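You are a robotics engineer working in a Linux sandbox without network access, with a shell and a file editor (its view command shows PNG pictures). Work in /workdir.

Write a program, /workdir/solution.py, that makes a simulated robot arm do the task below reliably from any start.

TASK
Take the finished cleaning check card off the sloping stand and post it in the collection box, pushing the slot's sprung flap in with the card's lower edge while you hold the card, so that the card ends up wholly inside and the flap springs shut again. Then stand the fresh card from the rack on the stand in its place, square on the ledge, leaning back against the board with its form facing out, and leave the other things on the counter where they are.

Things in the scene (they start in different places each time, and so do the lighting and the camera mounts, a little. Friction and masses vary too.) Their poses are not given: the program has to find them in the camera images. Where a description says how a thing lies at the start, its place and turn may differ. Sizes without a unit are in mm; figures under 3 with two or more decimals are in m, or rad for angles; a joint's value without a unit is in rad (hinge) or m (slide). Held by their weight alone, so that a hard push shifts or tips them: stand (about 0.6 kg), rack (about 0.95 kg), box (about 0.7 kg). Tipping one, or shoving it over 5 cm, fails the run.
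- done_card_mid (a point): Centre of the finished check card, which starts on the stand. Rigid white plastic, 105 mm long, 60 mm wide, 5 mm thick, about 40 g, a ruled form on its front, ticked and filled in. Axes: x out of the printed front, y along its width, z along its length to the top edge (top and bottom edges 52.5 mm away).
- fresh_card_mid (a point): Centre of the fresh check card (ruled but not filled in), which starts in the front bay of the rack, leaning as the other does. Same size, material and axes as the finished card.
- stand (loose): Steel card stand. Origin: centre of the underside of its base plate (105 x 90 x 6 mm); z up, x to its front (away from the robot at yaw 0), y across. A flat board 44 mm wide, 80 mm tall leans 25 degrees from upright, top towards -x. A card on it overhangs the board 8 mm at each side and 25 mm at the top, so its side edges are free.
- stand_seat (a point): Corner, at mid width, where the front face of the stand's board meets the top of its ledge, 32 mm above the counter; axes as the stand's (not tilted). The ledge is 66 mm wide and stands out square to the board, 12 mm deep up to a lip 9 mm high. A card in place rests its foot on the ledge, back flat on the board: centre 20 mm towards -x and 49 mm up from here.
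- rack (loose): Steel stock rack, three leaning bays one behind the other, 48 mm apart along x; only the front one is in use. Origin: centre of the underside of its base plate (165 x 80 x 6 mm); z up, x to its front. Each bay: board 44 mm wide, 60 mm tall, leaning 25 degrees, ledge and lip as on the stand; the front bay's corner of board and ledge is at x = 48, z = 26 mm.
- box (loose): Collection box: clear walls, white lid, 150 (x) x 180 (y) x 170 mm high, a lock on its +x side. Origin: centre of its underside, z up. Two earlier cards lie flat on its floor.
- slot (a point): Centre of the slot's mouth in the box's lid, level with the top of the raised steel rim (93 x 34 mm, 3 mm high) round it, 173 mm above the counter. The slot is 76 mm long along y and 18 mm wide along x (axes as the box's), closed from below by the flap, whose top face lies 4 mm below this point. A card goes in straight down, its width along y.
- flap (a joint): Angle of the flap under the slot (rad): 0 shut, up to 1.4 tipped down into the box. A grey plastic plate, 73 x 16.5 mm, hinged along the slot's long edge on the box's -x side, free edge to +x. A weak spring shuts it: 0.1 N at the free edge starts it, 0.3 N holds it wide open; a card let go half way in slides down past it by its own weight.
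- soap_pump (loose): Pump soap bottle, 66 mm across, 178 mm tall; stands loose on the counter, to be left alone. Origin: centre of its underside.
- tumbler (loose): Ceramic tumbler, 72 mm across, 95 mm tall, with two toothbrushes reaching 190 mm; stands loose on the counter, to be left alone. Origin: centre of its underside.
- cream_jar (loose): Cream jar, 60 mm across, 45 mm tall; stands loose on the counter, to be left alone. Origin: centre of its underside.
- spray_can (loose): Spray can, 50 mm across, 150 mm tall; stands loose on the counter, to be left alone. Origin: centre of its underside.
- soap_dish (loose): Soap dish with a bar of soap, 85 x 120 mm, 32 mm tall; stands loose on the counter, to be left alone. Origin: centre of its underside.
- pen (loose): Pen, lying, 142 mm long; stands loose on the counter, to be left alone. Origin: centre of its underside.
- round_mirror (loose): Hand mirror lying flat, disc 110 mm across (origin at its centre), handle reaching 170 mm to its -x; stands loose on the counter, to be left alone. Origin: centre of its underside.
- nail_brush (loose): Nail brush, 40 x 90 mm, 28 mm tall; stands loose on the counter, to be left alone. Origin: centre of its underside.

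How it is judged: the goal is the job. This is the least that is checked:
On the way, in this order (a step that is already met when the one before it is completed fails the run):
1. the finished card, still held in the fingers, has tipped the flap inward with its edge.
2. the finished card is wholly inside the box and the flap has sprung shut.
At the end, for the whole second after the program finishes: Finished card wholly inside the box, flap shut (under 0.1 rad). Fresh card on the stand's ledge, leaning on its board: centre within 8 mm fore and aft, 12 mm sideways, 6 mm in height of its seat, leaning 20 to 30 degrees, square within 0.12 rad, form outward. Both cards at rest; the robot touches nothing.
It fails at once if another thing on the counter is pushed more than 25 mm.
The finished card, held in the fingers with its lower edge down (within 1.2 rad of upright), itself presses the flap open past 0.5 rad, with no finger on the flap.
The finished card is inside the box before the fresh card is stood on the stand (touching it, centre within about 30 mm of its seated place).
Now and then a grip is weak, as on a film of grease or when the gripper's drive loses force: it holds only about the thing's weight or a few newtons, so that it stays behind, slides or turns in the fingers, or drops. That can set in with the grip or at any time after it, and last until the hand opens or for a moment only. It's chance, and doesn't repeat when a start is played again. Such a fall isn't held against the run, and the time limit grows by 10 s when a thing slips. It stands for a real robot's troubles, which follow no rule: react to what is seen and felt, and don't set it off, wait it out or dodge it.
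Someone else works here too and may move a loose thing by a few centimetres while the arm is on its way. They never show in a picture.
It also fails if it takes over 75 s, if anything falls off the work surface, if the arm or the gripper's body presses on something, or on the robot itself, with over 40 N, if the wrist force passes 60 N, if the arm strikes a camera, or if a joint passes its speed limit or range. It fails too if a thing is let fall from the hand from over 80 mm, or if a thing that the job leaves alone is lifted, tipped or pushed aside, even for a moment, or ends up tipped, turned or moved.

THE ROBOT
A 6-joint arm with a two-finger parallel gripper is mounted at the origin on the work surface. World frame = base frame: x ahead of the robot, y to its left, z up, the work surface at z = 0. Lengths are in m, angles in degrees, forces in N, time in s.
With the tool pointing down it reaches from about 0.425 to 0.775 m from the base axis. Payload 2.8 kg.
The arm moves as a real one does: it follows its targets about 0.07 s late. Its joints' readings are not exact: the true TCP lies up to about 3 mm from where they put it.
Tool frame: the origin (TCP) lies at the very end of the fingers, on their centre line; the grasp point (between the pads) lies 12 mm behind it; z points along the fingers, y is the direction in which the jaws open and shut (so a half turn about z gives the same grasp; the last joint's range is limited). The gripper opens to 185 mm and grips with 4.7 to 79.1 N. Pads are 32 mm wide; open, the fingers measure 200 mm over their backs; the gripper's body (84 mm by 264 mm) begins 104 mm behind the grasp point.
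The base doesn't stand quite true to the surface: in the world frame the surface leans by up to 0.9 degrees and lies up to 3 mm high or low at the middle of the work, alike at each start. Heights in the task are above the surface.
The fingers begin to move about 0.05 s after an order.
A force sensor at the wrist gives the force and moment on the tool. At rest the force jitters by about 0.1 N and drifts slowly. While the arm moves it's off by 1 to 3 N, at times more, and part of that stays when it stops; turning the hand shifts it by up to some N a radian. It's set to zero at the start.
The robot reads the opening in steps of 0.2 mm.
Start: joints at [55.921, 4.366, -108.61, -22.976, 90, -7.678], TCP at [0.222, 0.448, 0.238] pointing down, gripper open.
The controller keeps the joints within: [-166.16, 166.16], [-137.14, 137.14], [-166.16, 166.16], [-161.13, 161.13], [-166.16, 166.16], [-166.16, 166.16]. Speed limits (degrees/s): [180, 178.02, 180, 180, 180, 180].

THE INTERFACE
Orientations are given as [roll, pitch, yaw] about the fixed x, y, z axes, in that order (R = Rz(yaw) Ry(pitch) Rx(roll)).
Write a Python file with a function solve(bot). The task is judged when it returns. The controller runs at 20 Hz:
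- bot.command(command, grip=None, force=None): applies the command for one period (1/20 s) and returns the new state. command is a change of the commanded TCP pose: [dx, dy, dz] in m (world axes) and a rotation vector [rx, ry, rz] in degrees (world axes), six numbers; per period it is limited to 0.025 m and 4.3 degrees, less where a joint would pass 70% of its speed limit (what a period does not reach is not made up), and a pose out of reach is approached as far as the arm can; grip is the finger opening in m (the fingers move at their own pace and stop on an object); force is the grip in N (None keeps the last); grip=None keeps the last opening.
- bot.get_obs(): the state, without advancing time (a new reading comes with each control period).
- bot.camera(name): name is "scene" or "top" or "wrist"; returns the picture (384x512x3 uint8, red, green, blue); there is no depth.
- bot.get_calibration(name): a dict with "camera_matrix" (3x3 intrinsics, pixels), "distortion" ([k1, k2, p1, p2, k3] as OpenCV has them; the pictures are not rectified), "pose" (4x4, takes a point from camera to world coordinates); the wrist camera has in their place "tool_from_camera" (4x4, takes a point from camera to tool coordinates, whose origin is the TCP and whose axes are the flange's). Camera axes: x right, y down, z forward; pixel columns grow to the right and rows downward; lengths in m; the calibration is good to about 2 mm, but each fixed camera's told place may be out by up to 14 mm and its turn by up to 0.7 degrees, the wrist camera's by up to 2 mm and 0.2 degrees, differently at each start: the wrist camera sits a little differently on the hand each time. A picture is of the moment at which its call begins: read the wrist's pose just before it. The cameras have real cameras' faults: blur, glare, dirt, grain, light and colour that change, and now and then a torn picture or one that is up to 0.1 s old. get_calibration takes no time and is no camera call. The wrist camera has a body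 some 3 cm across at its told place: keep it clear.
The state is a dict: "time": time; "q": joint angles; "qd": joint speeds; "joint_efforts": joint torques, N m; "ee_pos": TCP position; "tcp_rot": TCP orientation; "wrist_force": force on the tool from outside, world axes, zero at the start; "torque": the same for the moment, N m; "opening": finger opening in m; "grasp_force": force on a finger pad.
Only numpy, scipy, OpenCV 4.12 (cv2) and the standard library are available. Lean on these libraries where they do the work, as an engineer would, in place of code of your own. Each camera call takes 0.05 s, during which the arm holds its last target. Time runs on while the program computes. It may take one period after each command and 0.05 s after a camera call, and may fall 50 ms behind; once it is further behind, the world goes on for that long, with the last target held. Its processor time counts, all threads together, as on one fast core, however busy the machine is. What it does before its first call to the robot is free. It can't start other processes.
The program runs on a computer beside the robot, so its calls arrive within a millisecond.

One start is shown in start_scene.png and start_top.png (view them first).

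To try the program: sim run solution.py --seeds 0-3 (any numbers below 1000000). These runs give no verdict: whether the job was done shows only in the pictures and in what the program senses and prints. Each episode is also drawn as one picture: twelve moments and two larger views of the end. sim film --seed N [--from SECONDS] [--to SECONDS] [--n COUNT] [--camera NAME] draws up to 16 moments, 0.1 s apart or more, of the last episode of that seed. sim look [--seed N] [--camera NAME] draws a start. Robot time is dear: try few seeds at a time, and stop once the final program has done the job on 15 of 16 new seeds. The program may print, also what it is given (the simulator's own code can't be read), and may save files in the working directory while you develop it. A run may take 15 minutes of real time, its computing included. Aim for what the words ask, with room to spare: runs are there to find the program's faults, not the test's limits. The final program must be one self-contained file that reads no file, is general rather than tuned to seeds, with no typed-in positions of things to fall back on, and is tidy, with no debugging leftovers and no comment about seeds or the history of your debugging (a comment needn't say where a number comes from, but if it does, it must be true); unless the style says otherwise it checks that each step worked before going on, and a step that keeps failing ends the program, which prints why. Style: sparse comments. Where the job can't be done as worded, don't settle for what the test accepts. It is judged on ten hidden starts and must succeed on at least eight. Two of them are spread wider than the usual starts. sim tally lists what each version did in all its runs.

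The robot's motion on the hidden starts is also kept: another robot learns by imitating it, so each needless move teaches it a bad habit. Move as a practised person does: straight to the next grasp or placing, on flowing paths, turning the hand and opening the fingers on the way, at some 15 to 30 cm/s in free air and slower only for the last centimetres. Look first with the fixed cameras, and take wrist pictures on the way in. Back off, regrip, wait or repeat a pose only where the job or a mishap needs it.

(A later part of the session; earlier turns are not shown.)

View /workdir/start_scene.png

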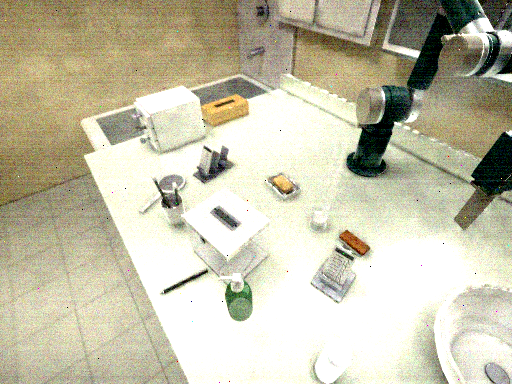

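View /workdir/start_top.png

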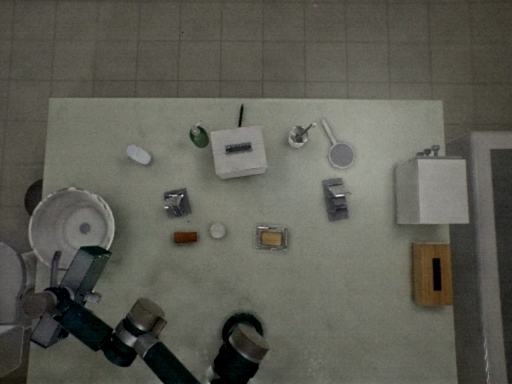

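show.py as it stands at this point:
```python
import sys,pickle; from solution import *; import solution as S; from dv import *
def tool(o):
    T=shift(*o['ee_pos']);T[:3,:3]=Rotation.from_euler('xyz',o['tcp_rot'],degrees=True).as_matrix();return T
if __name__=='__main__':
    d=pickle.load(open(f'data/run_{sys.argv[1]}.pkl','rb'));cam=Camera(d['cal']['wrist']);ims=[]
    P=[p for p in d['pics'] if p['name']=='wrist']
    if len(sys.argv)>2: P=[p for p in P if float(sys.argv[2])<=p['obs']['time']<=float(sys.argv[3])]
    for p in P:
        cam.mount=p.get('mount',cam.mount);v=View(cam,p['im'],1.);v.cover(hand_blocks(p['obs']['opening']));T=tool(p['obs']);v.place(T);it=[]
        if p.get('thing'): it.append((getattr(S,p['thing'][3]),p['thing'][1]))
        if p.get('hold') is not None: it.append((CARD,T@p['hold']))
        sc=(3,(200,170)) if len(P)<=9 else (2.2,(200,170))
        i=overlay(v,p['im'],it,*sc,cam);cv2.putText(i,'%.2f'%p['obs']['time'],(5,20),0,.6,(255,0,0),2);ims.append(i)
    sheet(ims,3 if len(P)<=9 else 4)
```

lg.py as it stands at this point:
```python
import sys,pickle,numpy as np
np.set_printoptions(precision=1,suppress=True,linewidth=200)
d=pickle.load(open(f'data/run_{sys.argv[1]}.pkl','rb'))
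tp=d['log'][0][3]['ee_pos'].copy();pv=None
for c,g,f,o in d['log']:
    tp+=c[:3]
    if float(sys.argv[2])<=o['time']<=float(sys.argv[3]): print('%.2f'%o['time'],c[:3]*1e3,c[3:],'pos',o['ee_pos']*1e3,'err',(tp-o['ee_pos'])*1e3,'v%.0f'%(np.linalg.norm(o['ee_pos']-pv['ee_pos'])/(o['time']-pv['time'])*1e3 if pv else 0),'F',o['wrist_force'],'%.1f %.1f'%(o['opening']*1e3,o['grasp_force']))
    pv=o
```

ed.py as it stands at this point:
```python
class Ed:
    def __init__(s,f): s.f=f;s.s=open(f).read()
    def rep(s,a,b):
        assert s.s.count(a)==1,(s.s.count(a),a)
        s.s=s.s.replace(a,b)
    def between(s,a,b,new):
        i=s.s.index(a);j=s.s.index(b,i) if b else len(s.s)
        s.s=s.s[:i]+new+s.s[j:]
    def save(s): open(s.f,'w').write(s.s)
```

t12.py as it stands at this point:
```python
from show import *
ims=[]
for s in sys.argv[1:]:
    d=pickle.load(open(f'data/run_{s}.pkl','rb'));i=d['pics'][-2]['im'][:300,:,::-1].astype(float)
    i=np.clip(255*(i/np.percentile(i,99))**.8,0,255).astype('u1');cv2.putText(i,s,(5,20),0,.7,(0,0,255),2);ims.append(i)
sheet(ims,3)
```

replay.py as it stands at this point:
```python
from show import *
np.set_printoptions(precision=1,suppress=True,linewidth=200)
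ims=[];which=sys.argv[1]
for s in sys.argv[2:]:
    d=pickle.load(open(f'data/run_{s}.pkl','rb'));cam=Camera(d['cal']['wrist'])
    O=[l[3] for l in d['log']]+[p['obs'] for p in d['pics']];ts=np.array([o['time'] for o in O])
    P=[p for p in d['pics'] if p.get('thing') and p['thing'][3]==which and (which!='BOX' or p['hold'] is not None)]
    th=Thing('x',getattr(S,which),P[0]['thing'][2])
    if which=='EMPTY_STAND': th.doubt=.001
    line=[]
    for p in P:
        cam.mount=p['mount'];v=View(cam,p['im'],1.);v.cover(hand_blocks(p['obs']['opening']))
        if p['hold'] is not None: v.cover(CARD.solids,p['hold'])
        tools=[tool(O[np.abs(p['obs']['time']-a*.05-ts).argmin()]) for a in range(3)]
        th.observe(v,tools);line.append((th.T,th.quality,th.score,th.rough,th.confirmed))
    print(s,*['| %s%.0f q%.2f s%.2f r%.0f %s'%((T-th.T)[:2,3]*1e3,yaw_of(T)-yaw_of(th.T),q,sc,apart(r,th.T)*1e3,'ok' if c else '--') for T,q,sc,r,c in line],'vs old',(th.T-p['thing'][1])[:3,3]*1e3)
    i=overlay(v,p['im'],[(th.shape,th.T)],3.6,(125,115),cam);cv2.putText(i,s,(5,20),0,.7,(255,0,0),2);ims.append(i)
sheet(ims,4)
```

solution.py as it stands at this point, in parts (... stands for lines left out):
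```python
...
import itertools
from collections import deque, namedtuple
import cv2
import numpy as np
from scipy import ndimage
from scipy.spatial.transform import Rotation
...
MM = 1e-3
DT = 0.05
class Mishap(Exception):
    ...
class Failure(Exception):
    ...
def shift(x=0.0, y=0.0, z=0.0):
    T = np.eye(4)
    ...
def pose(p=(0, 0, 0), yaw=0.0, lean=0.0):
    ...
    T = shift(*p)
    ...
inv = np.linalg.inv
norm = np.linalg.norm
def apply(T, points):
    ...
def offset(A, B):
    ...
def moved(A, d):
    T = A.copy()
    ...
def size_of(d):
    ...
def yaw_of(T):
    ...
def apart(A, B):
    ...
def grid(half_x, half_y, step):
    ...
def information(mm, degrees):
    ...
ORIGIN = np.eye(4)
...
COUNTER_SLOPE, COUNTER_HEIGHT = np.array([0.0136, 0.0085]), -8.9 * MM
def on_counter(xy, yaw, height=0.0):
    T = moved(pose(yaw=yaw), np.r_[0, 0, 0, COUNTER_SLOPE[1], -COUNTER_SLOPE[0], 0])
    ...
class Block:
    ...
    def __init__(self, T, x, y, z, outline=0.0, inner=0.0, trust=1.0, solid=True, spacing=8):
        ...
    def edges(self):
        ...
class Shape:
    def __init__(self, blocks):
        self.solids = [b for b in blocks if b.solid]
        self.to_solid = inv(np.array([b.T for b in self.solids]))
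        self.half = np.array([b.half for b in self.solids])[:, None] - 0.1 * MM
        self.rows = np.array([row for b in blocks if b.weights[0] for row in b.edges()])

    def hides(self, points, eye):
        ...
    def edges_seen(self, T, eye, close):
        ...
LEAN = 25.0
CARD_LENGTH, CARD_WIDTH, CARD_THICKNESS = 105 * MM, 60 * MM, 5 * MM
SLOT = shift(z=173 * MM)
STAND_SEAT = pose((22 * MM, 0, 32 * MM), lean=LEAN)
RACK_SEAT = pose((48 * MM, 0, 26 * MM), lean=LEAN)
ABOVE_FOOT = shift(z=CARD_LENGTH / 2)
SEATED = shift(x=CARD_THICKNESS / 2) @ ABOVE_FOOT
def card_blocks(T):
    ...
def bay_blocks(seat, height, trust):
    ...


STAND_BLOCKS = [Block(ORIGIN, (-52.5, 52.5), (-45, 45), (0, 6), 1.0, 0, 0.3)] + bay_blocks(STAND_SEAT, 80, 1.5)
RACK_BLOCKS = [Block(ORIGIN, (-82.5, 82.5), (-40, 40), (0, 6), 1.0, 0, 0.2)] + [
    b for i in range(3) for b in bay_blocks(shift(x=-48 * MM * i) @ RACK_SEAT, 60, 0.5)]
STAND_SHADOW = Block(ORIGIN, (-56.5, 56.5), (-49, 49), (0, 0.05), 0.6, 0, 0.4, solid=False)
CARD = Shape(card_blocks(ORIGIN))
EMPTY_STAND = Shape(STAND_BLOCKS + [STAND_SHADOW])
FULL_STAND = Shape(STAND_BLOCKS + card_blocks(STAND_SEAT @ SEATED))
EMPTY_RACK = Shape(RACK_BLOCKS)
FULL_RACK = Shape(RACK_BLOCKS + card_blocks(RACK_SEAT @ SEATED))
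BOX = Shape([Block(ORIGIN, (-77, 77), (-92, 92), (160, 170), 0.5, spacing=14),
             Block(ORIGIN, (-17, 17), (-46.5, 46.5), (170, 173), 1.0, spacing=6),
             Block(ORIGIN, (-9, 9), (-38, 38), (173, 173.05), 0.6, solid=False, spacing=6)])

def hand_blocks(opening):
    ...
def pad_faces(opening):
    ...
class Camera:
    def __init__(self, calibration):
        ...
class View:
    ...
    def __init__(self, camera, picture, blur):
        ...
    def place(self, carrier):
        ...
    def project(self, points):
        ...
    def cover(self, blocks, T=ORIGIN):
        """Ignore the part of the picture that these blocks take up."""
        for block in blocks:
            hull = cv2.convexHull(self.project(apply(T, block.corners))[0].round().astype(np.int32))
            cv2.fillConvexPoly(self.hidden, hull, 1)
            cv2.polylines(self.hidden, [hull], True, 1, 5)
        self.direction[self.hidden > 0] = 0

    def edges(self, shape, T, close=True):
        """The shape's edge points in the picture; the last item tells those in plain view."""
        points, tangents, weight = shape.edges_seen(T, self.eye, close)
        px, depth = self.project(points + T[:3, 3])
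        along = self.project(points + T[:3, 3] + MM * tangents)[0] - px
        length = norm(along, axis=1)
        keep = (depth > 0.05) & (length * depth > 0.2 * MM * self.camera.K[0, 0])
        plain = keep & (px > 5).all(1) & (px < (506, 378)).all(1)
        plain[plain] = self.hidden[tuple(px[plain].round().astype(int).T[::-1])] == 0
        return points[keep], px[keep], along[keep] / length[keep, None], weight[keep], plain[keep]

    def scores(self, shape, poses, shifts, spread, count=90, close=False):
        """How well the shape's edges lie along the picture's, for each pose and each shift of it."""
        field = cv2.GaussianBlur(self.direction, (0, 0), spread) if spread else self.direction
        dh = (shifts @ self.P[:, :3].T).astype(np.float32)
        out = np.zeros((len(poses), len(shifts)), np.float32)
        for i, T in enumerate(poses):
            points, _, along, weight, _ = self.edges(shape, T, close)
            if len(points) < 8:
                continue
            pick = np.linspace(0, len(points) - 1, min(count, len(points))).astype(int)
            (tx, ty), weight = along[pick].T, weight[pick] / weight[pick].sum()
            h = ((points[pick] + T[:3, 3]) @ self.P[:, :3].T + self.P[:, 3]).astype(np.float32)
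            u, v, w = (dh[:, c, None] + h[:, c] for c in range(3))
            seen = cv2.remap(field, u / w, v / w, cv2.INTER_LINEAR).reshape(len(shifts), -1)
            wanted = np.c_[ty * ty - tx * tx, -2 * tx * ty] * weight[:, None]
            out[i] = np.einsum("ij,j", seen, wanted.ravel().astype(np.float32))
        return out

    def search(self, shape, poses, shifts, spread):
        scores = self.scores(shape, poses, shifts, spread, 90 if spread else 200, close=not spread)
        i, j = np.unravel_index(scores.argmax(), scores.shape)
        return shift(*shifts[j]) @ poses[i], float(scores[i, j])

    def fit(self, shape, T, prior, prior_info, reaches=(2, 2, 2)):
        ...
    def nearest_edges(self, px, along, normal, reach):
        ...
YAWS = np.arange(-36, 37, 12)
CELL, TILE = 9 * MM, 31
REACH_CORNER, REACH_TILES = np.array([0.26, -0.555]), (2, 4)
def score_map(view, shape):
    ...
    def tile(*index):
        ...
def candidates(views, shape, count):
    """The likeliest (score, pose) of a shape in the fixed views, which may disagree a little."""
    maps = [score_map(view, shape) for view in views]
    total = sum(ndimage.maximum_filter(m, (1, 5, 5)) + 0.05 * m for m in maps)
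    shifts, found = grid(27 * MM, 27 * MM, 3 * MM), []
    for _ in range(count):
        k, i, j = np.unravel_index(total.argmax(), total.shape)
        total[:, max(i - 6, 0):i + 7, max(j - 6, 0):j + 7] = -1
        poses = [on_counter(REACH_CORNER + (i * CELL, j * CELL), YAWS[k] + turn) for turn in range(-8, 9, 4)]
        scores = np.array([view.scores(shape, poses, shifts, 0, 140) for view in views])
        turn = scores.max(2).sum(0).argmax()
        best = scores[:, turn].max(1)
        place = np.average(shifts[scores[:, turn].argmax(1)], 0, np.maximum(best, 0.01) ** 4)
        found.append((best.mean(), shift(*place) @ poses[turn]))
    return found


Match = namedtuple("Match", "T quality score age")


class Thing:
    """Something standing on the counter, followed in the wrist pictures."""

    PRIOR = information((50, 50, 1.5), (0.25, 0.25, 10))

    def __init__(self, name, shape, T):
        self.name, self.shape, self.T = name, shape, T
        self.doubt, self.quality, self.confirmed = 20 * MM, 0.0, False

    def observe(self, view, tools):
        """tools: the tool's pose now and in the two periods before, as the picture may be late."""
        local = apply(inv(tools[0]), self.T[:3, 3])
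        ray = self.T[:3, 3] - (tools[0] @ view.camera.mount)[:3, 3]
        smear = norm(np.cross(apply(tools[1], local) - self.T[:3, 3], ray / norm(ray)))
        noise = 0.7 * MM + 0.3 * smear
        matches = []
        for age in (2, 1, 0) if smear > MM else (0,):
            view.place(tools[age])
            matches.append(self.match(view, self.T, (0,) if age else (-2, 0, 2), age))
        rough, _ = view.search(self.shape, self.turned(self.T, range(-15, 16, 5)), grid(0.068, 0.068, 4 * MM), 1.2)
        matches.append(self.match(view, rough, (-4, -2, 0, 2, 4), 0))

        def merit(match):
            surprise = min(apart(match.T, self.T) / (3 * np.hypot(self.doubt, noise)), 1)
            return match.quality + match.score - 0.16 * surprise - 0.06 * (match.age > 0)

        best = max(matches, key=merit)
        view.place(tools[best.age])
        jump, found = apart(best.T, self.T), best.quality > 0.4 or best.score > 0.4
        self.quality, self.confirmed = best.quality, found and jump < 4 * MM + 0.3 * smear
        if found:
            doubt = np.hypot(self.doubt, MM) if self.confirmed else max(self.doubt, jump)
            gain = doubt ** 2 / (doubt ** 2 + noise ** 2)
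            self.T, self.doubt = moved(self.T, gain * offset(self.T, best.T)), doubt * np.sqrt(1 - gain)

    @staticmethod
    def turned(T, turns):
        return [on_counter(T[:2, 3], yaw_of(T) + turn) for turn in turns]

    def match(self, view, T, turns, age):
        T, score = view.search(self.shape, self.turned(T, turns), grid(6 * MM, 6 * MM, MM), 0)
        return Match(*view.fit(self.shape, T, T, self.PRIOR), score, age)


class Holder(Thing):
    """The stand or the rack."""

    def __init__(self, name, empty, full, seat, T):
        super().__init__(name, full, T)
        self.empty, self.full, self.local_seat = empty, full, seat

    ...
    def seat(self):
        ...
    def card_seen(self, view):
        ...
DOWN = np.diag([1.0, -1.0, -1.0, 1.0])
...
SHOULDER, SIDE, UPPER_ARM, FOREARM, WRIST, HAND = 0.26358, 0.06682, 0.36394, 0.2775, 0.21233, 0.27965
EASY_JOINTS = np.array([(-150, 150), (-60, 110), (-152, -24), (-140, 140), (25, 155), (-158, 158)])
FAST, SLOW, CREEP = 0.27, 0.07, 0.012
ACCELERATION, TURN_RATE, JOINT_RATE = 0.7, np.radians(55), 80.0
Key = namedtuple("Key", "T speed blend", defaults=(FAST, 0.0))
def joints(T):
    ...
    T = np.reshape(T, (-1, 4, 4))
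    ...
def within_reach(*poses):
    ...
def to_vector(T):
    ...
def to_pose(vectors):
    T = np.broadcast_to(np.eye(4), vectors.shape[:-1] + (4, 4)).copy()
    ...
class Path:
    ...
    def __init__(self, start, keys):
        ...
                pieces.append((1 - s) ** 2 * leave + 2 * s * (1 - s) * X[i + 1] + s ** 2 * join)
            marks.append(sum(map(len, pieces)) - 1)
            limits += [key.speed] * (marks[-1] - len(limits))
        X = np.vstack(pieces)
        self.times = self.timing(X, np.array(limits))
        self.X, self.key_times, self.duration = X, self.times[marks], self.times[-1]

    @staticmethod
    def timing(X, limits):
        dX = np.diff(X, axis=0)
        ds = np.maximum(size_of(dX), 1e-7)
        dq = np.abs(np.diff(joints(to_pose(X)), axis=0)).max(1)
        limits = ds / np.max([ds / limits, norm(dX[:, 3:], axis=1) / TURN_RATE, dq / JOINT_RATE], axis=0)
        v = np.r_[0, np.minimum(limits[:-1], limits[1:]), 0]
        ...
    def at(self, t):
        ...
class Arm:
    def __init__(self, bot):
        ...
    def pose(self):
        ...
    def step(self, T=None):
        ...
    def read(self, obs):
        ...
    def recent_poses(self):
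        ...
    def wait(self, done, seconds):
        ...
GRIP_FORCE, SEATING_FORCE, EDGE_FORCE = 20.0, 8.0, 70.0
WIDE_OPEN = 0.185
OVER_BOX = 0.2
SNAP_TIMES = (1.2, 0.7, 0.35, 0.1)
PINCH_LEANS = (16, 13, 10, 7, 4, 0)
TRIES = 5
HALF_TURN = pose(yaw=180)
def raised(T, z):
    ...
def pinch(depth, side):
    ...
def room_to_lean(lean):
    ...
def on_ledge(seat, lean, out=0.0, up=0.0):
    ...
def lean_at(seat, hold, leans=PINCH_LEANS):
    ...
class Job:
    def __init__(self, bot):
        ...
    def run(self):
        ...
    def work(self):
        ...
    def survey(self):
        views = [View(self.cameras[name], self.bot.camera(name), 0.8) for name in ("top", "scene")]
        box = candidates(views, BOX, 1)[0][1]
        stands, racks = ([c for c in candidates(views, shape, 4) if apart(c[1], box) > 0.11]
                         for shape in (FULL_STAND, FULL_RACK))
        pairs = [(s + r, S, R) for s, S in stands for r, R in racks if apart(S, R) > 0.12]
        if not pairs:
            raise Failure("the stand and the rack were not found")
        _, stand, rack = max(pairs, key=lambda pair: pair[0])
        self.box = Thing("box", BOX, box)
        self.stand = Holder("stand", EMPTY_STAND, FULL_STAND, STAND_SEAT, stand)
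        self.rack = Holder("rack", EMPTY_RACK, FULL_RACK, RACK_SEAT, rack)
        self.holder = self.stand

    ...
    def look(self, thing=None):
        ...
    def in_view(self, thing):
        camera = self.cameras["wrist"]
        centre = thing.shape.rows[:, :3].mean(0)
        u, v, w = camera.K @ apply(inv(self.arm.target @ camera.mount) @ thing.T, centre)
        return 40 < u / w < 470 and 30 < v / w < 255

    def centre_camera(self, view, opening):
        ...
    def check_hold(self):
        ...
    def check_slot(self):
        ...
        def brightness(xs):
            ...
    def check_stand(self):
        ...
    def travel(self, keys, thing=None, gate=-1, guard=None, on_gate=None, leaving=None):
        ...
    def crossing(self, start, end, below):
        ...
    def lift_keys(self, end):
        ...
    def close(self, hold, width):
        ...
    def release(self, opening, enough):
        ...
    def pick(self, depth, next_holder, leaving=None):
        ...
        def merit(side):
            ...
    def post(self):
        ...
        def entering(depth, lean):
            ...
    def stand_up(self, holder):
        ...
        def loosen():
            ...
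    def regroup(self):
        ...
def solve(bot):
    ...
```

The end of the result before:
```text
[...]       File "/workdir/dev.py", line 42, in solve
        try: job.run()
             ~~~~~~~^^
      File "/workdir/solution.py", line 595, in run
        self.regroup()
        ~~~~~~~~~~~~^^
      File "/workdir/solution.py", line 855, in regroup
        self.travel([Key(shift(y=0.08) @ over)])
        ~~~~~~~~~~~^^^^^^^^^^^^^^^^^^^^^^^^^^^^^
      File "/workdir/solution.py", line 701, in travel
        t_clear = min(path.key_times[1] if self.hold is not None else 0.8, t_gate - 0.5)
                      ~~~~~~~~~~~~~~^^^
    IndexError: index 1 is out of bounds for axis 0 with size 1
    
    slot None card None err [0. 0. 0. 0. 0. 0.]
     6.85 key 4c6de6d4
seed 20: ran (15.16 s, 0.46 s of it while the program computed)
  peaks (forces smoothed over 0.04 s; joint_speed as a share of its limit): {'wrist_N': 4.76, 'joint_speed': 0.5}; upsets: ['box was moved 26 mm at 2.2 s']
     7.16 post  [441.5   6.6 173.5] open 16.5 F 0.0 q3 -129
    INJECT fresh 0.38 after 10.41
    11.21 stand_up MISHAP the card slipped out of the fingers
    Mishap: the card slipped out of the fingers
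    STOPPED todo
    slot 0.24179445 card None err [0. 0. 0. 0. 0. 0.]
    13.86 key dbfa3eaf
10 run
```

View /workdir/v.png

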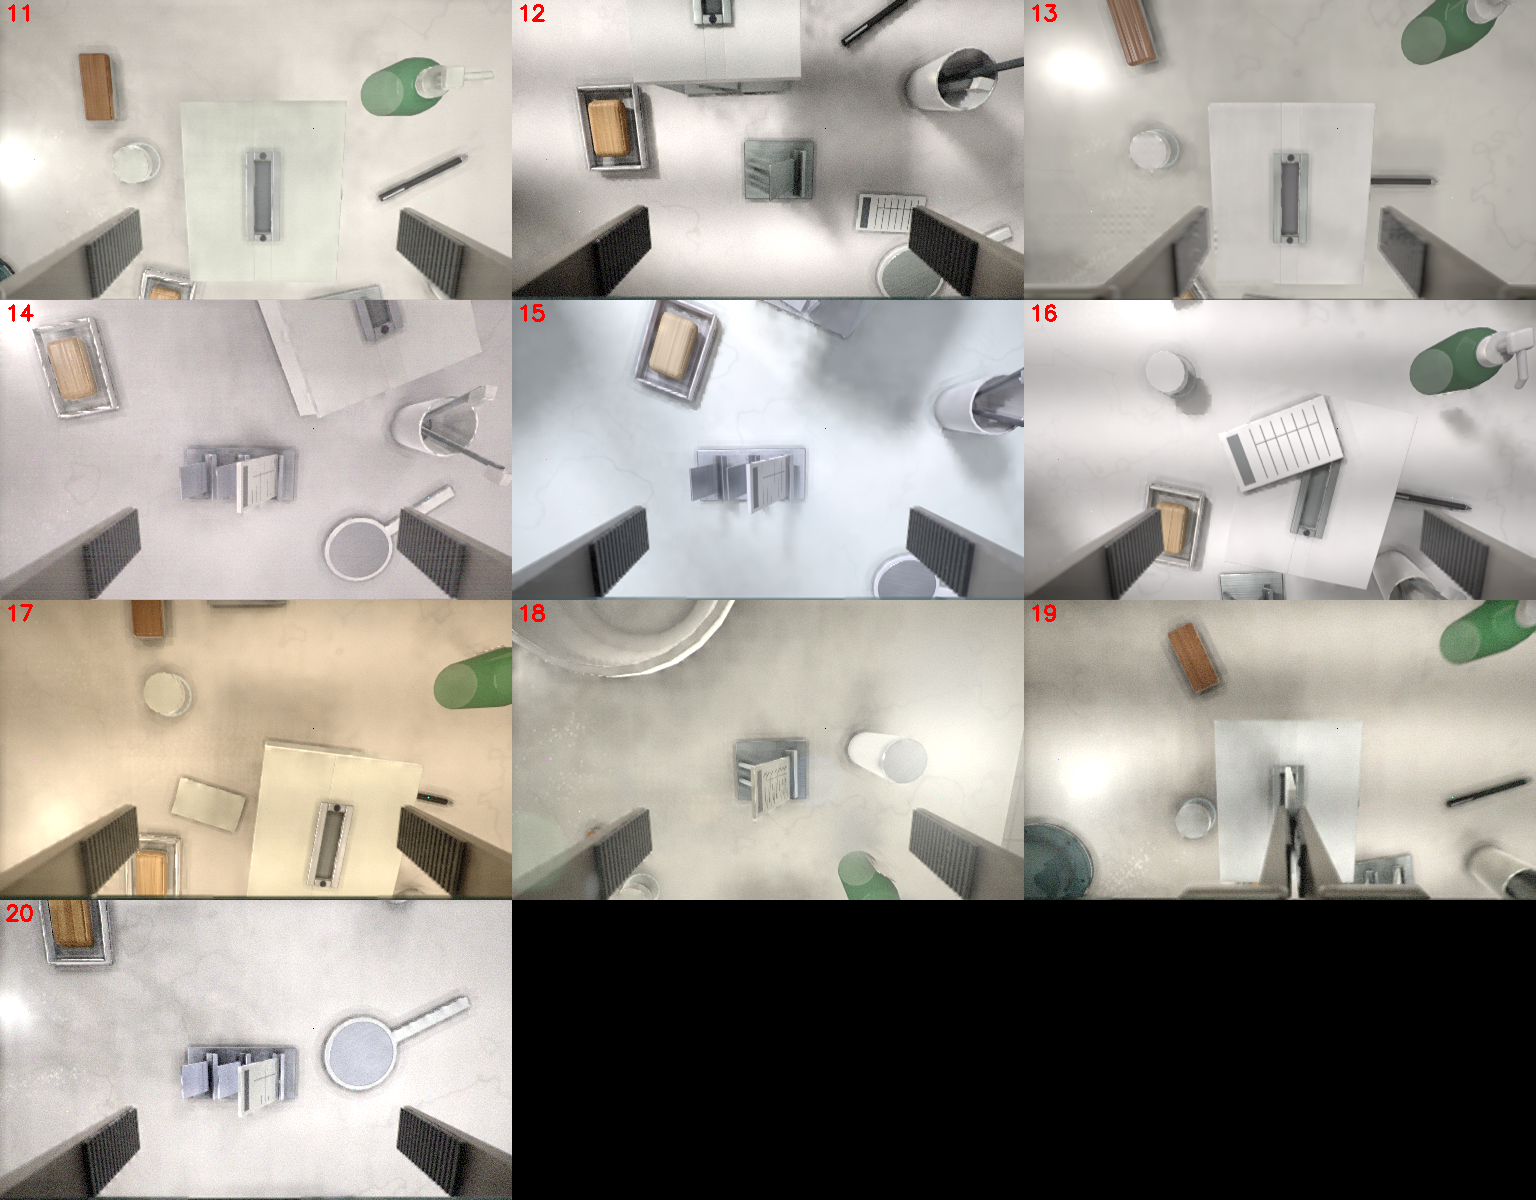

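```bash
cd /workdir; python3 show.py 19; python3 lg.py 19 4.9 6.1; python3 - <<'E'
import pickle,numpy as np
d=pickle.load(open('/workdir/data/run_19.pkl','rb'))
for p in d['pics']:
    if p.get('thing'): print(p['obs']['time'],p['thing'][0],(p['thing'][1][:3,3]*1e3).round(1),p['mount'][1,3])
E
```

View /workdir/v.png

```text
4.90 [ -3.2 -13.    0.5] [ 0.1  0.6 -0.5] pos [476.9 227.2 301.1] err [ -5.3 -18.6  -3.5] v270 F [-0.4  0.7 -1.1] 4.9 20.0
4.95 [ -3.2 -13.    0.5] [ 0.1  0.6 -0.5] pos [473.7 214.1 301.6] err [ -5.3 -18.5  -3.5] v270 F [-0.8 -0.3 -1.1] 4.9 20.0
5.00 [ -3.2 -13.    0.5] [ 0.   0.6 -0.5] pos [470.6 201.  302.1] err [ -5.3 -18.5  -3.5] v270 F [-0.3 -0.3 -1.8] 4.9 20.0
5.05 [ -3.2 -13.    0.5] [ 0.   0.6 -0.5] pos [467.4 187.9 302.6] err [ -5.4 -18.4  -3.5] v269 F [ 0.4 -0.4 -1.1] 4.9 20.0
5.10 [ -3.2 -13.    0.5] [ 0.   0.6 -0.5] pos [464.3 174.8 303.1] err [ -5.4 -18.4  -3.5] v270 F [-0.9  0.5 -0.8] 4.9 20.0
5.15 [ -3.2 -13.    0.5] [ 0.   0.6 -0.5] pos [461.1 161.7 303.5] err [ -5.4 -18.3  -3.5] v270 F [-0.3 -0.  -1. ] 4.9 20.0
5.20 [ -3.2 -13.    0.5] [ 0.   0.6 -0.5] pos [457.9 148.6 304. ] err [ -5.5 -18.3  -3.5] v270 F [-0.5 -0.1 -0.9] 4.9 20.0
5.25 [ -3.2 -13.    0.3] [ 0.   0.6 -0.5] pos [454.8 135.5 304.5] err [ -5.5 -18.2  -3.7] v270 F [0.3 0.3 0.1] 4.9 20.0
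5.30 [ -4.5 -18.4  -1.3] [ 0.   0.8 -0.6] pos [451.6 122.1 304.8] err [ -6.8 -23.2  -5.3] v275 F [-0.5  2.2  0.7] 4.9 20.0
5.40 [ -5.  -14.8  -4.7] [ 0.   0.7 -0.9] pos [446.7  98.6 304.6] err [ -7.  -14.5  -9.7] v241 F [1.  1.4 1.5] 4.9 20.0
5.45 [-2.9 -7.  -5. ] [ 0.   0.3 -0.5] pos [444.3  89.4 302.2] err [ -7.5 -12.4 -12.3] v195 F [0.2 0.  1.1] 4.9 20.0
5.50 [-1.9 -4.5 -5.9] [ 0.   0.2 -0.4] pos [440.2  80.4 296.9] err [ -5.3  -7.9 -12.9] v224 F [-0.4 -2.  -0.4] 4.9 20.0
5.55 [-1.2 -2.9 -8.3] [ 0.   0.1 -0.2] pos [436.9  74.5 290.2] err [ -3.2  -4.8 -14.5] v191 F [-1.5 -0.8 -0.7] 4.9 20.0
5.65 [ 0.7 -0.9 -5.4] [0.  0.  0.1] pos [432.8  69.9 278.1] err [ 1.6 -1.1 -7.8] v136 F [-2.4 -0.5 -2.7] 4.9 20.0
5.70 [ 0.8 -0.3 -2.6] [0.  0.  0.1] pos [434.1  69.8 275.8] err [ 1.1 -1.3 -8.2] v53 F [0.1 0.2 0.3] 4.9 20.0
5.75 [ 0.6 -0.2 -2.5] [0.  0.  0.1] pos [435.3  69.6 272.8] err [ 0.5 -1.3 -7.7] v65 F [ 0.1 -0.3 -0.5] 4.9 20.0
5.80 [ 0.4 -0.1 -2.5] [0.  0.  0.1] pos [436.1  69.4 269.5] err [ 0.1 -1.3 -6.8] v69 F [-0.7  0.1 -0.2] 4.9 20.0
5.85 [ 0.2 -0.1 -2.5] [0. 0. 0.] pos [436.6  69.3 266.2] err [-0.2 -1.2 -6.1] v66 F [-0.5  0.5  0. ] 4.9 20.0
5.90 [ 0.1 -0.  -2.5] [0. 0. 0.] pos [436.9  69.2 263.1] err [-0.4 -1.1 -5.5] v62 F [-0.6  0.8 -0.2] 4.9 20.0
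5.95 [ 0.1 -0.  -2.7] [0. 0. 0.] pos [438.4  68.9 261.7] err [-1.8 -0.9 -6.8] v41 F [-2.5 -2.8 19. ] 4.9 20.1
6.00 [1.8 0.9 7.3] [ 0.1 -0.4  0. ] pos [439.7  68.7 261.5] err [-1.4  0.2  0.8] v28 F [-2.  -4.6 20.2] 5.0 20.2
6.05 [ 0.1  0.  -0.1] [-0.   0.1 -0. ] pos [439.7  69.  261.7] err [-1.3 -0.   0.3] v8 F [-2.4 -1.2 10.2] 5.0 20.1
6.10 [ 0.2  0.1 -0.6] [-0.2  0.3 -0. ] pos [438.8  69.1 261.4] err [-0.1 -0.   0.1] v20 F [-0.5 -0.1 -0.1] 9.0 0.0
1.15 stand [523.1 434.2   1.9] -0.007292573666860667
1.65 stand [526.4 437.1   1.9] -0.007444372195493014
2.0 stand [528.2 421.6   1.9] -0.007433194473889077
2.25 stand [528.1 421.    1.9] -0.007426617774632484
5.3 box [436.6  71.2  -2.3] -0.007426617774632484
5.55 box [440.1  70.3  -2.3] -0.007426617774632484
```

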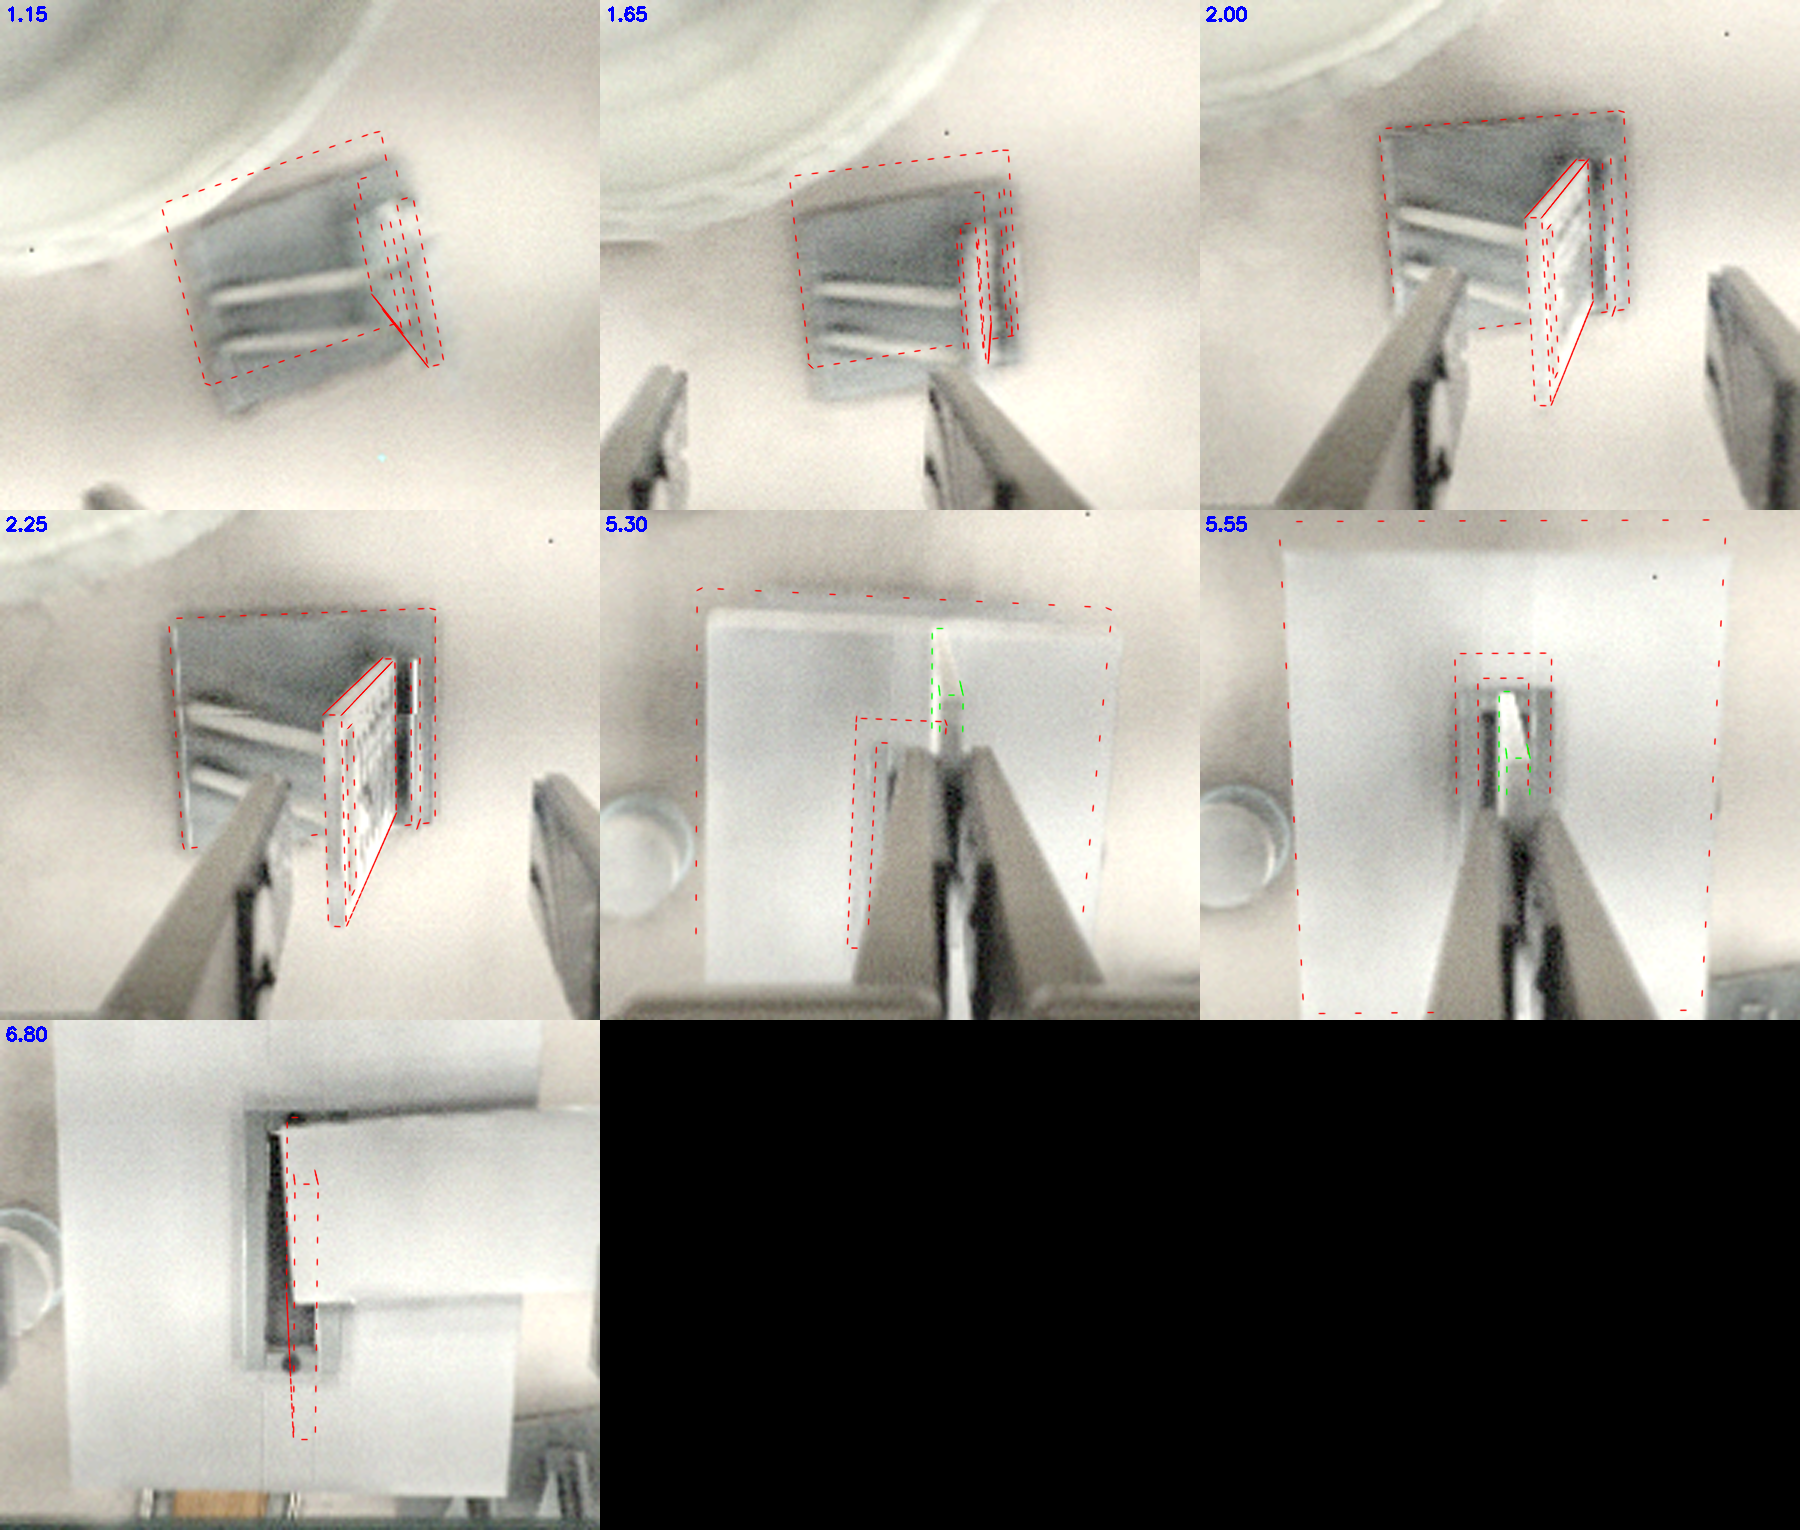

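```bash
cd /workdir; python3 - <<'E'
from ed import Ed
e=Ed('solution.py')
e.rep("""        return points[keep], px[keep], along[keep] / length[keep, None], weight[keep], plain[keep]
""","""        if close:
            # Edges along and across the picture get a like say, however few of one kind there are.
            level = np.abs(along[:, 0]) > 2 * np.abs(along[:, 1])
            share = np.clip(weight[plain & level].sum() / (weight[plain].sum() + 1e-9), 0.15, 0.85)
            weight = weight / np.where(level, 2 * share, 2 - 2 * share)
        return points[keep], px[keep], along[keep] / length[keep, None], weight[keep], plain[keep]
""")
e.save()
E
cat > t13.py <<'E'
from show import *
np.set_printoptions(precision=2,suppress=True,linewidth=220)
rng=np.random.default_rng(0);R={}
for s in range(1,21):
    d=pickle.load(open(f'data/run_{s}.pkl','rb'))
    for k in ('BOX','FULL_STAND','FULL_RACK','EMPTY_STAND'):
        P=[q for q in d['pics'] if q.get('thing') and q['thing'][3]==k and (k!='BOX' or q['hold'] is not None)]
        if not P or (k=='EMPTY_STAND' and s>10): continue
        p=P[-1];cam=Camera(d['cal']['wrist']);cam.mount=p['mount'];sh=getattr(S,k)
        v=View(cam,p['im'],1.);v.cover(hand_blocks(p['obs']['opening']))
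        if p['hold'] is not None: v.cover(CARD.solids,p['hold'])
        tl=[tool(p['obs'])]*3;th=Thing('x',sh,p['thing'][1]);th.observe(v,tl);ref=th.T;m=th.match(v,ref,(-2,0,2),0)
        errs=[];margin=[]
        for dx,dy in ((9,0),(-9,0),(0,11),(0,-11),(0,20),(0,-20),(15,15),(-30,5)):
            th=Thing('x',sh,ref@pose((dx*MM,dy*MM,0),rng.uniform(-3,3)));th.doubt=.002
            n=th.match(v,th.T,(-2,0,2),0)
            if apart(n.T,ref)>.004: margin.append(m.quality+m.score-n.quality-n.score)
            th.observe(v,tl);errs.append(apart(th.T,ref)*1e3)
        R.setdefault(k,[]).append((s,max(errs),min(margin),m.quality,m.score))
for k,r in R.items():
    r=np.array(r);print(k,r[:,0].astype(int));print(' worst',r[:,1].round(1));print(' margin',r[:,2]);print(' q',r[:,3]);print(' s',r[:,4])
E
python3 t13.py
```

```text
BOX [ 1  2  3  4  5  6  7  8  9 10 11 12 13 14 15 16 17 19 20]
 worst [1.8 9.8 2.7 0.1 0.8 8.1 2.2 1.8 0.2 0.7 0.1 0.3 0.3 0.1 0.2 0.1 4.3 0.1 0.5]
 margin [0.27 0.43 0.16 0.39 0.49 0.12 0.2  0.15 0.33 0.36 0.31 0.39 0.3  0.48 0.34 0.42 0.04 0.24 0.31]
 q [0.59 0.86 0.67 0.69 0.74 0.5  0.54 0.59 0.59 0.7  0.72 0.59 0.77 0.72 0.64 0.66 0.61 0.59 0.62]
 s [0.44 0.65 0.5  0.45 0.59 0.24 0.46 0.42 0.42 0.5  0.45 0.42 0.57 0.46 0.41 0.52 0.42 0.37 0.48]
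FULL_STAND [ 1  2  3  4  5  6  7  8  9 10 11 12 13 14 15 16 17 18 19 20]
 worst [0.5 2.7 0.  0.2 0.2 2.1 0.1 0.1 0.1 1.  0.3 0.1 0.1 0.1 0.1 0.1 0.1 0.1 0.1 0.1]
 margin [0.21 0.36 0.22 0.29 0.27 0.18 0.38 0.42 0.37 0.25 0.38 0.45 0.4  0.45 0.6  0.06 0.55 0.42 0.55 0.1 ]
 q [0.67 0.71 0.67 0.61 0.55 0.57 0.78 0.69 0.73 0.59 0.68 0.73 0.74 0.79 0.74 0.6  0.81 0.72 0.76 0.68]
 s [0.67 0.77 0.73 0.66 0.64 0.56 0.83 0.71 0.79 0.68 0.71 0.79 0.79 0.72 0.83 0.71 0.78 0.67 0.83 0.59]
FULL_RACK [ 1  2  3  4  5  6  7  8  9 10 12 14 15 16 17 20]
 worst [0.1 0.2 0.1 1.9 0.6 0.1 0.1 1.1 0.2 3.  0.7 1.3 0.6 0.1 0.2 0.2]
 margin [ 0.4   0.32  0.52  0.12  0.54  0.61  0.58  0.41  0.61  0.18  0.31  0.37  0.28  0.65 -0.01  0.3 ]
 q [0.66 0.75 0.74 0.6  0.72 0.69 0.74 0.68 0.71 0.66 0.65 0.66 0.71 0.8  0.65 0.69]
 s [0.76 0.77 0.74 0.69 0.77 0.75 0.85 0.77 0.74 0.68 0.7  0.66 0.78 0.86 0.62 0.72]
EMPTY_STAND [ 1  2  3  4  5  6  7  8  9 10]
 worst [3.5 0.1 0.1 0.1 0.1 1.  0.1 0.2 0.1 0.2]
 margin [0.17 0.35 0.24 0.6  0.39 0.08 0.19 0.3  0.16 0.17]
 q [0.67 0.68 0.71 0.71 0.7  0.51 0.68 0.69 0.62 0.59]
 s [0.47 0.52 0.53 0.61 0.53 0.4  0.48 0.53 0.54 0.57]
```

```bash
cd /workdir; python3 - <<'E'
from ed import Ed
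e=Ed('solution.py')
e.rep("""        if close:
            # Edges along and across the picture get a like say, however few of one kind there are.
            level = np.abs(along[:, 0]) > 2 * np.abs(along[:, 1])
            share = np.clip(weight[plain & level].sum() / (weight[plain].sum() + 1e-9), 0.15, 0.85)
            weight = weight / np.where(level, 2 * share, 2 - 2 * share)
""","""        # Edges along and across the picture get a like say, however few of one kind there are.
        level = np.abs(along[:, 0]) > 2 * np.abs(along[:, 1])
        share = np.clip(weight[plain & level].sum() / (weight[plain].sum() + 1e-9), 0.2, 0.8)
        weight = weight / np.where(level, 2 * share, 2 - 2 * share) if balanced else weight
""")
e.rep("def edges(self, shape, T, close=True):","def edges(self, shape, T, close=True, balanced=True):")
e.rep("self.edges(shape, T, close)","self.edges(shape, T, close, balanced)")
e.rep("count=90, close=False):","count=90, close=False, balanced=False):")
e.rep("close=not spread)","not spread, True)")
e.rep('"T quality score age"','"T quality score"')
e.between("    def observe(self, view, tools)","    @staticmethod\n    def turned",'''    def observe(self, view, tools):
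        """tools: the tool's pose now and in the two periods before, as the picture may be late."""
        rough, _ = view.search(self.shape, self.turned(self.T, range(-15, 16, 5)), grid(0.068, 0.068, 4 * MM), 1.2)
        here, anywhere = self.match(view, self.T, (-2, 0, 2)), self.match(view, rough, (-4, -2, 0, 2, 4))
        best = here if here.quality + here.score > anywhere.quality + anywhere.score - 0.04 else anywhere
        self.quality, self.confirmed = best.quality, False
        if best.quality < 0.4 and best.score < 0.4:
            return
        options = [self.seen_from(best.T, view.eye, tool @ inv(tools[0])) for tool in tools]
        smear = apart(*options[:2])
        age = int(np.argmin([apart(T, self.T) + age * self.doubt for age, T in enumerate(options)]))
        jump, noise = apart(options[age], self.T), 0.7 * MM + 0.4 * smear
        self.confirmed = jump < 4 * MM and smear < 3 * MM
        doubt = max(np.hypot(self.doubt, MM), jump)
        gain = doubt ** 2 / (doubt ** 2 + noise ** 2)
        self.T, self.doubt = moved(self.T, gain * offset(self.T, options[age])), doubt * np.sqrt(1 - gain)

    def seen_from(self, T, eye, change):
        """Where a match puts the thing if the camera was displaced by change."""
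        centre = apply(T, self.shape.centre)
        eye, seen = apply(change, np.array([eye, centre]))
        level = eye + (seen - eye) * (centre[2] - eye[2]) / (seen[2] - eye[2])
        return shift(*level) @ pose(yaw=yaw_of(change @ T) - yaw_of(T)) @ shift(*-centre) @ T

''')
e.between("    def match(self, view, T","class Holder",'''    def match(self, view, T, turns):
        T, score = view.search(self.shape, self.turned(T, turns), grid(10 * MM, 10 * MM, 1.25 * MM), 0)
        return Match(*view.fit(self.shape, T, T, self.PRIOR), score)


''')
e.rep("for row in b.edges()])\n","for row in b.edges()])\n        self.centre = self.rows[:, :3].mean(0)\n")
e.rep("        centre = thing.shape.rows[:, :3].mean(0)\n","")
e.rep("@ thing.T, centre)","@ thing.T, thing.shape.centre)")
e.save()
E
sed -i 's/(-2,0,2),0)/(-2,0,2))/g; s/min(margin)/min(margin+[9])/' t13.py; python3 t13.py; sed -i 's/th.score,th.rough/th.doubt*1e3,th.T/' replay.py;  python3 replay.py BOX {1..17} 19 20
```

```text
BOX [ 1  2  3  4  5  6  7  8  9 10 11 12 13 14 15 16 17 19 20]
 worst [30.4 30.4 30.4 30.4 30.4 30.4 30.4 30.4 30.4 30.4 30.4 30.4 30.4 30.4 30.4 30.4 30.4 30.4 30.4]
 margin [0. 0. 0. 0. 0. 0. 0. 0. 0. 0. 0. 0. 0. 0. 0. 0. 0. 0. 0.]
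 q [0. 0. 0. 0. 0. 0. 0. 0. 0. 0. 0. 0. 0. 0. 0. 0. 0. 0. 0.]
 s [0. 0. 0. 0. 0. 0. 0. 0. 0. 0. 0. 0. 0. 0. 0. 0. 0. 0. 0.]
FULL_STAND [ 1  2  3  4  5  6  7  8  9 10 11 12 13 14 15 16 17 18 19 20]
 worst [30.4 30.4 30.4 30.4 30.4 30.4 30.4 30.4 30.4 30.4 30.4 30.4 30.4 30.4 30.4 30.4 30.4 30.4 30.4 30.4]
 margin [0. 0. 0. 0. 0. 0. 0. 0. 0. 0. 0. 0. 0. 0. 0. 0. 0. 0. 0. 0.]
 q [0. 0. 0. 0. 0. 0. 0. 0. 0. 0. 0. 0. 0. 0. 0. 0. 0. 0. 0. 0.]
 s [0. 0. 0. 0. 0. 0. 0. 0. 0. 0. 0. 0. 0. 0. 0. 0. 0. 0. 0. 0.]
FULL_RACK [ 1  2  3  4  5  6  7  8  9 10 12 14 15 16 17 20]
 worst [30.4 30.4 30.4 30.4 30.4 30.4 30.4 30.4 30.4 30.4 30.4 30.4 30.4 30.4 30.4 30.4]
 margin [0. 0. 0. 0. 0. 0. 0. 0. 0. 0. 0. 0. 0. 0. 0. 0.]
 q [0. 0. 0. 0. 0. 0. 0. 0. 0. 0. 0. 0. 0. 0. 0. 0.]
 s [0. 0. 0. 0. 0. 0. 0. 0. 0. 0. 0. 0. 0. 0. 0. 0.]
EMPTY_STAND [ 1  2  3  4  5  6  7  8  9 10]
 worst [30.4 30.4 30.4 30.4 30.4 30.4 30.4 30.4 30.4 30.4]
 margin [0. 0. 0. 0. 0. 0. 0. 0. 0. 0.]
 q [0. 0. 0. 0. 0. 0. 0. 0. 0. 0.]
 s [0. 0. 0. 0. 0. 0. 0. 0. 0. 0.]
1 | [0. 0.]0 q0.00 s20.00 r0 -- | [0. 0.]0 q0.00 s20.00 r0 -- | [0. 0.]0 q0.00 s20.00 r0 -- | [0. 0.]0 q0.00 s20.00 r0 -- vs old [-3.4 21.   0.1]
2 | [0. 0.]0 q0.00 s20.00 r0 -- | [0. 0.]0 q0.00 s20.00 r0 -- | [0. 0.]0 q0.00 s20.00 r0 -- vs old [ 5.2 13.8  0. ]
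3 | [0. 0.]0 q0.00 s20.00 r0 -- | [0. 0.]0 q0.00 s20.00 r0 -- | [0. 0.]0 q0.00 s20.00 r0 -- | [0. 0.]0 q0.00 s20.00 r0 -- vs old [ 14.1 -22.7  -0.2]
4 | [0. 0.]0 q0.00 s20.00 r0 -- | [0. 0.]0 q0.00 s20.00 r0 -- | [0. 0.]0 q0.00 s20.00 r0 -- vs old [-10.9  -0.2  -0.2]
5 | [0. 0.]0 q0.00 s20.00 r0 -- | [0. 0.]0 q0.00 s20.00 r0 -- vs old [-1.7  1.5 -0.3]
6 | [0. 0.]0 q0.00 s20.00 r0 -- | [0. 0.]0 q0.00 s20.00 r0 -- vs old [-6.4  0.1 -0.1]
7 | [0. 0.]0 q0.00 s20.00 r0 -- | [0. 0.]0 q0.00 s20.00 r0 -- | [0. 0.]0 q0.00 s20.00 r0 -- vs old [-7.2  6.8 -0.1]
8 | [0. 0.]0 q0.00 s20.00 r0 -- | [0. 0.]0 q0.00 s20.00 r0 -- | [0. 0.]0 q0.00 s20.00 r0 -- vs old [ 5.4 -0.7 -0.2]
9 | [0. 0.]0 q0.00 s20.00 r0 -- | [0. 0.]0 q0.00 s20.00 r0 -- | [0. 0.]0 q0.00 s20.00 r0 -- vs old [ 0.2 11.1 -0.2]
10 | [0. 0.]0 q0.00 s20.00 r0 -- | [0. 0.]0 q0.00 s20.00 r0 -- | [0. 0.]0 q0.00 s20.00 r0 -- vs old [-0.7  8.2 -0.1]
11 | [0. 0.]0 q0.00 s20.00 r0 -- | [0. 0.]0 q0.00 s20.00 r0 -- | [0. 0.]0 q0.00 s20.00 r0 -- vs old [-8.7 -0.1 -0.2]
12 | [0. 0.]0 q0.00 s20.00 r0 -- | [0. 0.]0 q0.00 s20.00 r0 -- | [0. 0.]0 q0.00 s20.00 r0 -- | [0. 0.]0 q0.00 s20.00 r0 -- | [0. 0.]0 q0.00 s20.00 r0 -- vs old [ 0.4 10.9 -0.1]
13 | [0. 0.]0 q0.00 s20.00 r0 -- | [0. 0.]0 q0.00 s20.00 r0 -- | [0. 0.]0 q0.00 s20.00 r0 -- vs old [ 2.2  8.  -0.3]
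14 | [0. 0.]0 q0.00 s20.00 r0 -- | [0. 0.]0 q0.00 s20.00 r0 -- | [0. 0.]0 q0.00 s20.00 r0 -- vs old [-2.6 19.2  0.3]
15 | [0. 0.]0 q0.00 s20.00 r0 -- | [0. 0.]0 q0.00 s20.00 r0 -- | [0. 0.]0 q0.00 s20.00 r0 -- vs old [-0.9 10.6 -0.5]
16 | [0. 0.]0 q0.00 s20.00 r0 -- | [0. 0.]0 q0.00 s20.00 r0 -- | [0. 0.]0 q0.00 s20.00 r0 -- vs old [-21.3  10.5  -0.5]
17 | [0. 0.]0 q0.00 s20.00 r0 -- | [0. 0.]0 q0.00 s20.00 r0 -- | [0. 0.]0 q0.00 s20.00 r0 -- | [0. 0.]0 q0.00 s20.00 r0 -- vs old [-10.4  13.4  -0.1]
19 | [0. 0.]0 q0.00 s20.00 r0 -- | [0. 0.]0 q0.00 s20.00 r0 -- vs old [ 1.2  1.9 -0. ]
20 | [0. 0.]0 q0.00 s20.00 r0 -- | [0. 0.]0 q0.00 s20.00 r0 -- | [0. 0.]0 q0.00 s20.00 r0 -- | [0. 0.]0 q0.00 s20.00 r0 -- vs old [ 17.6 -20.7  -0.2]
```

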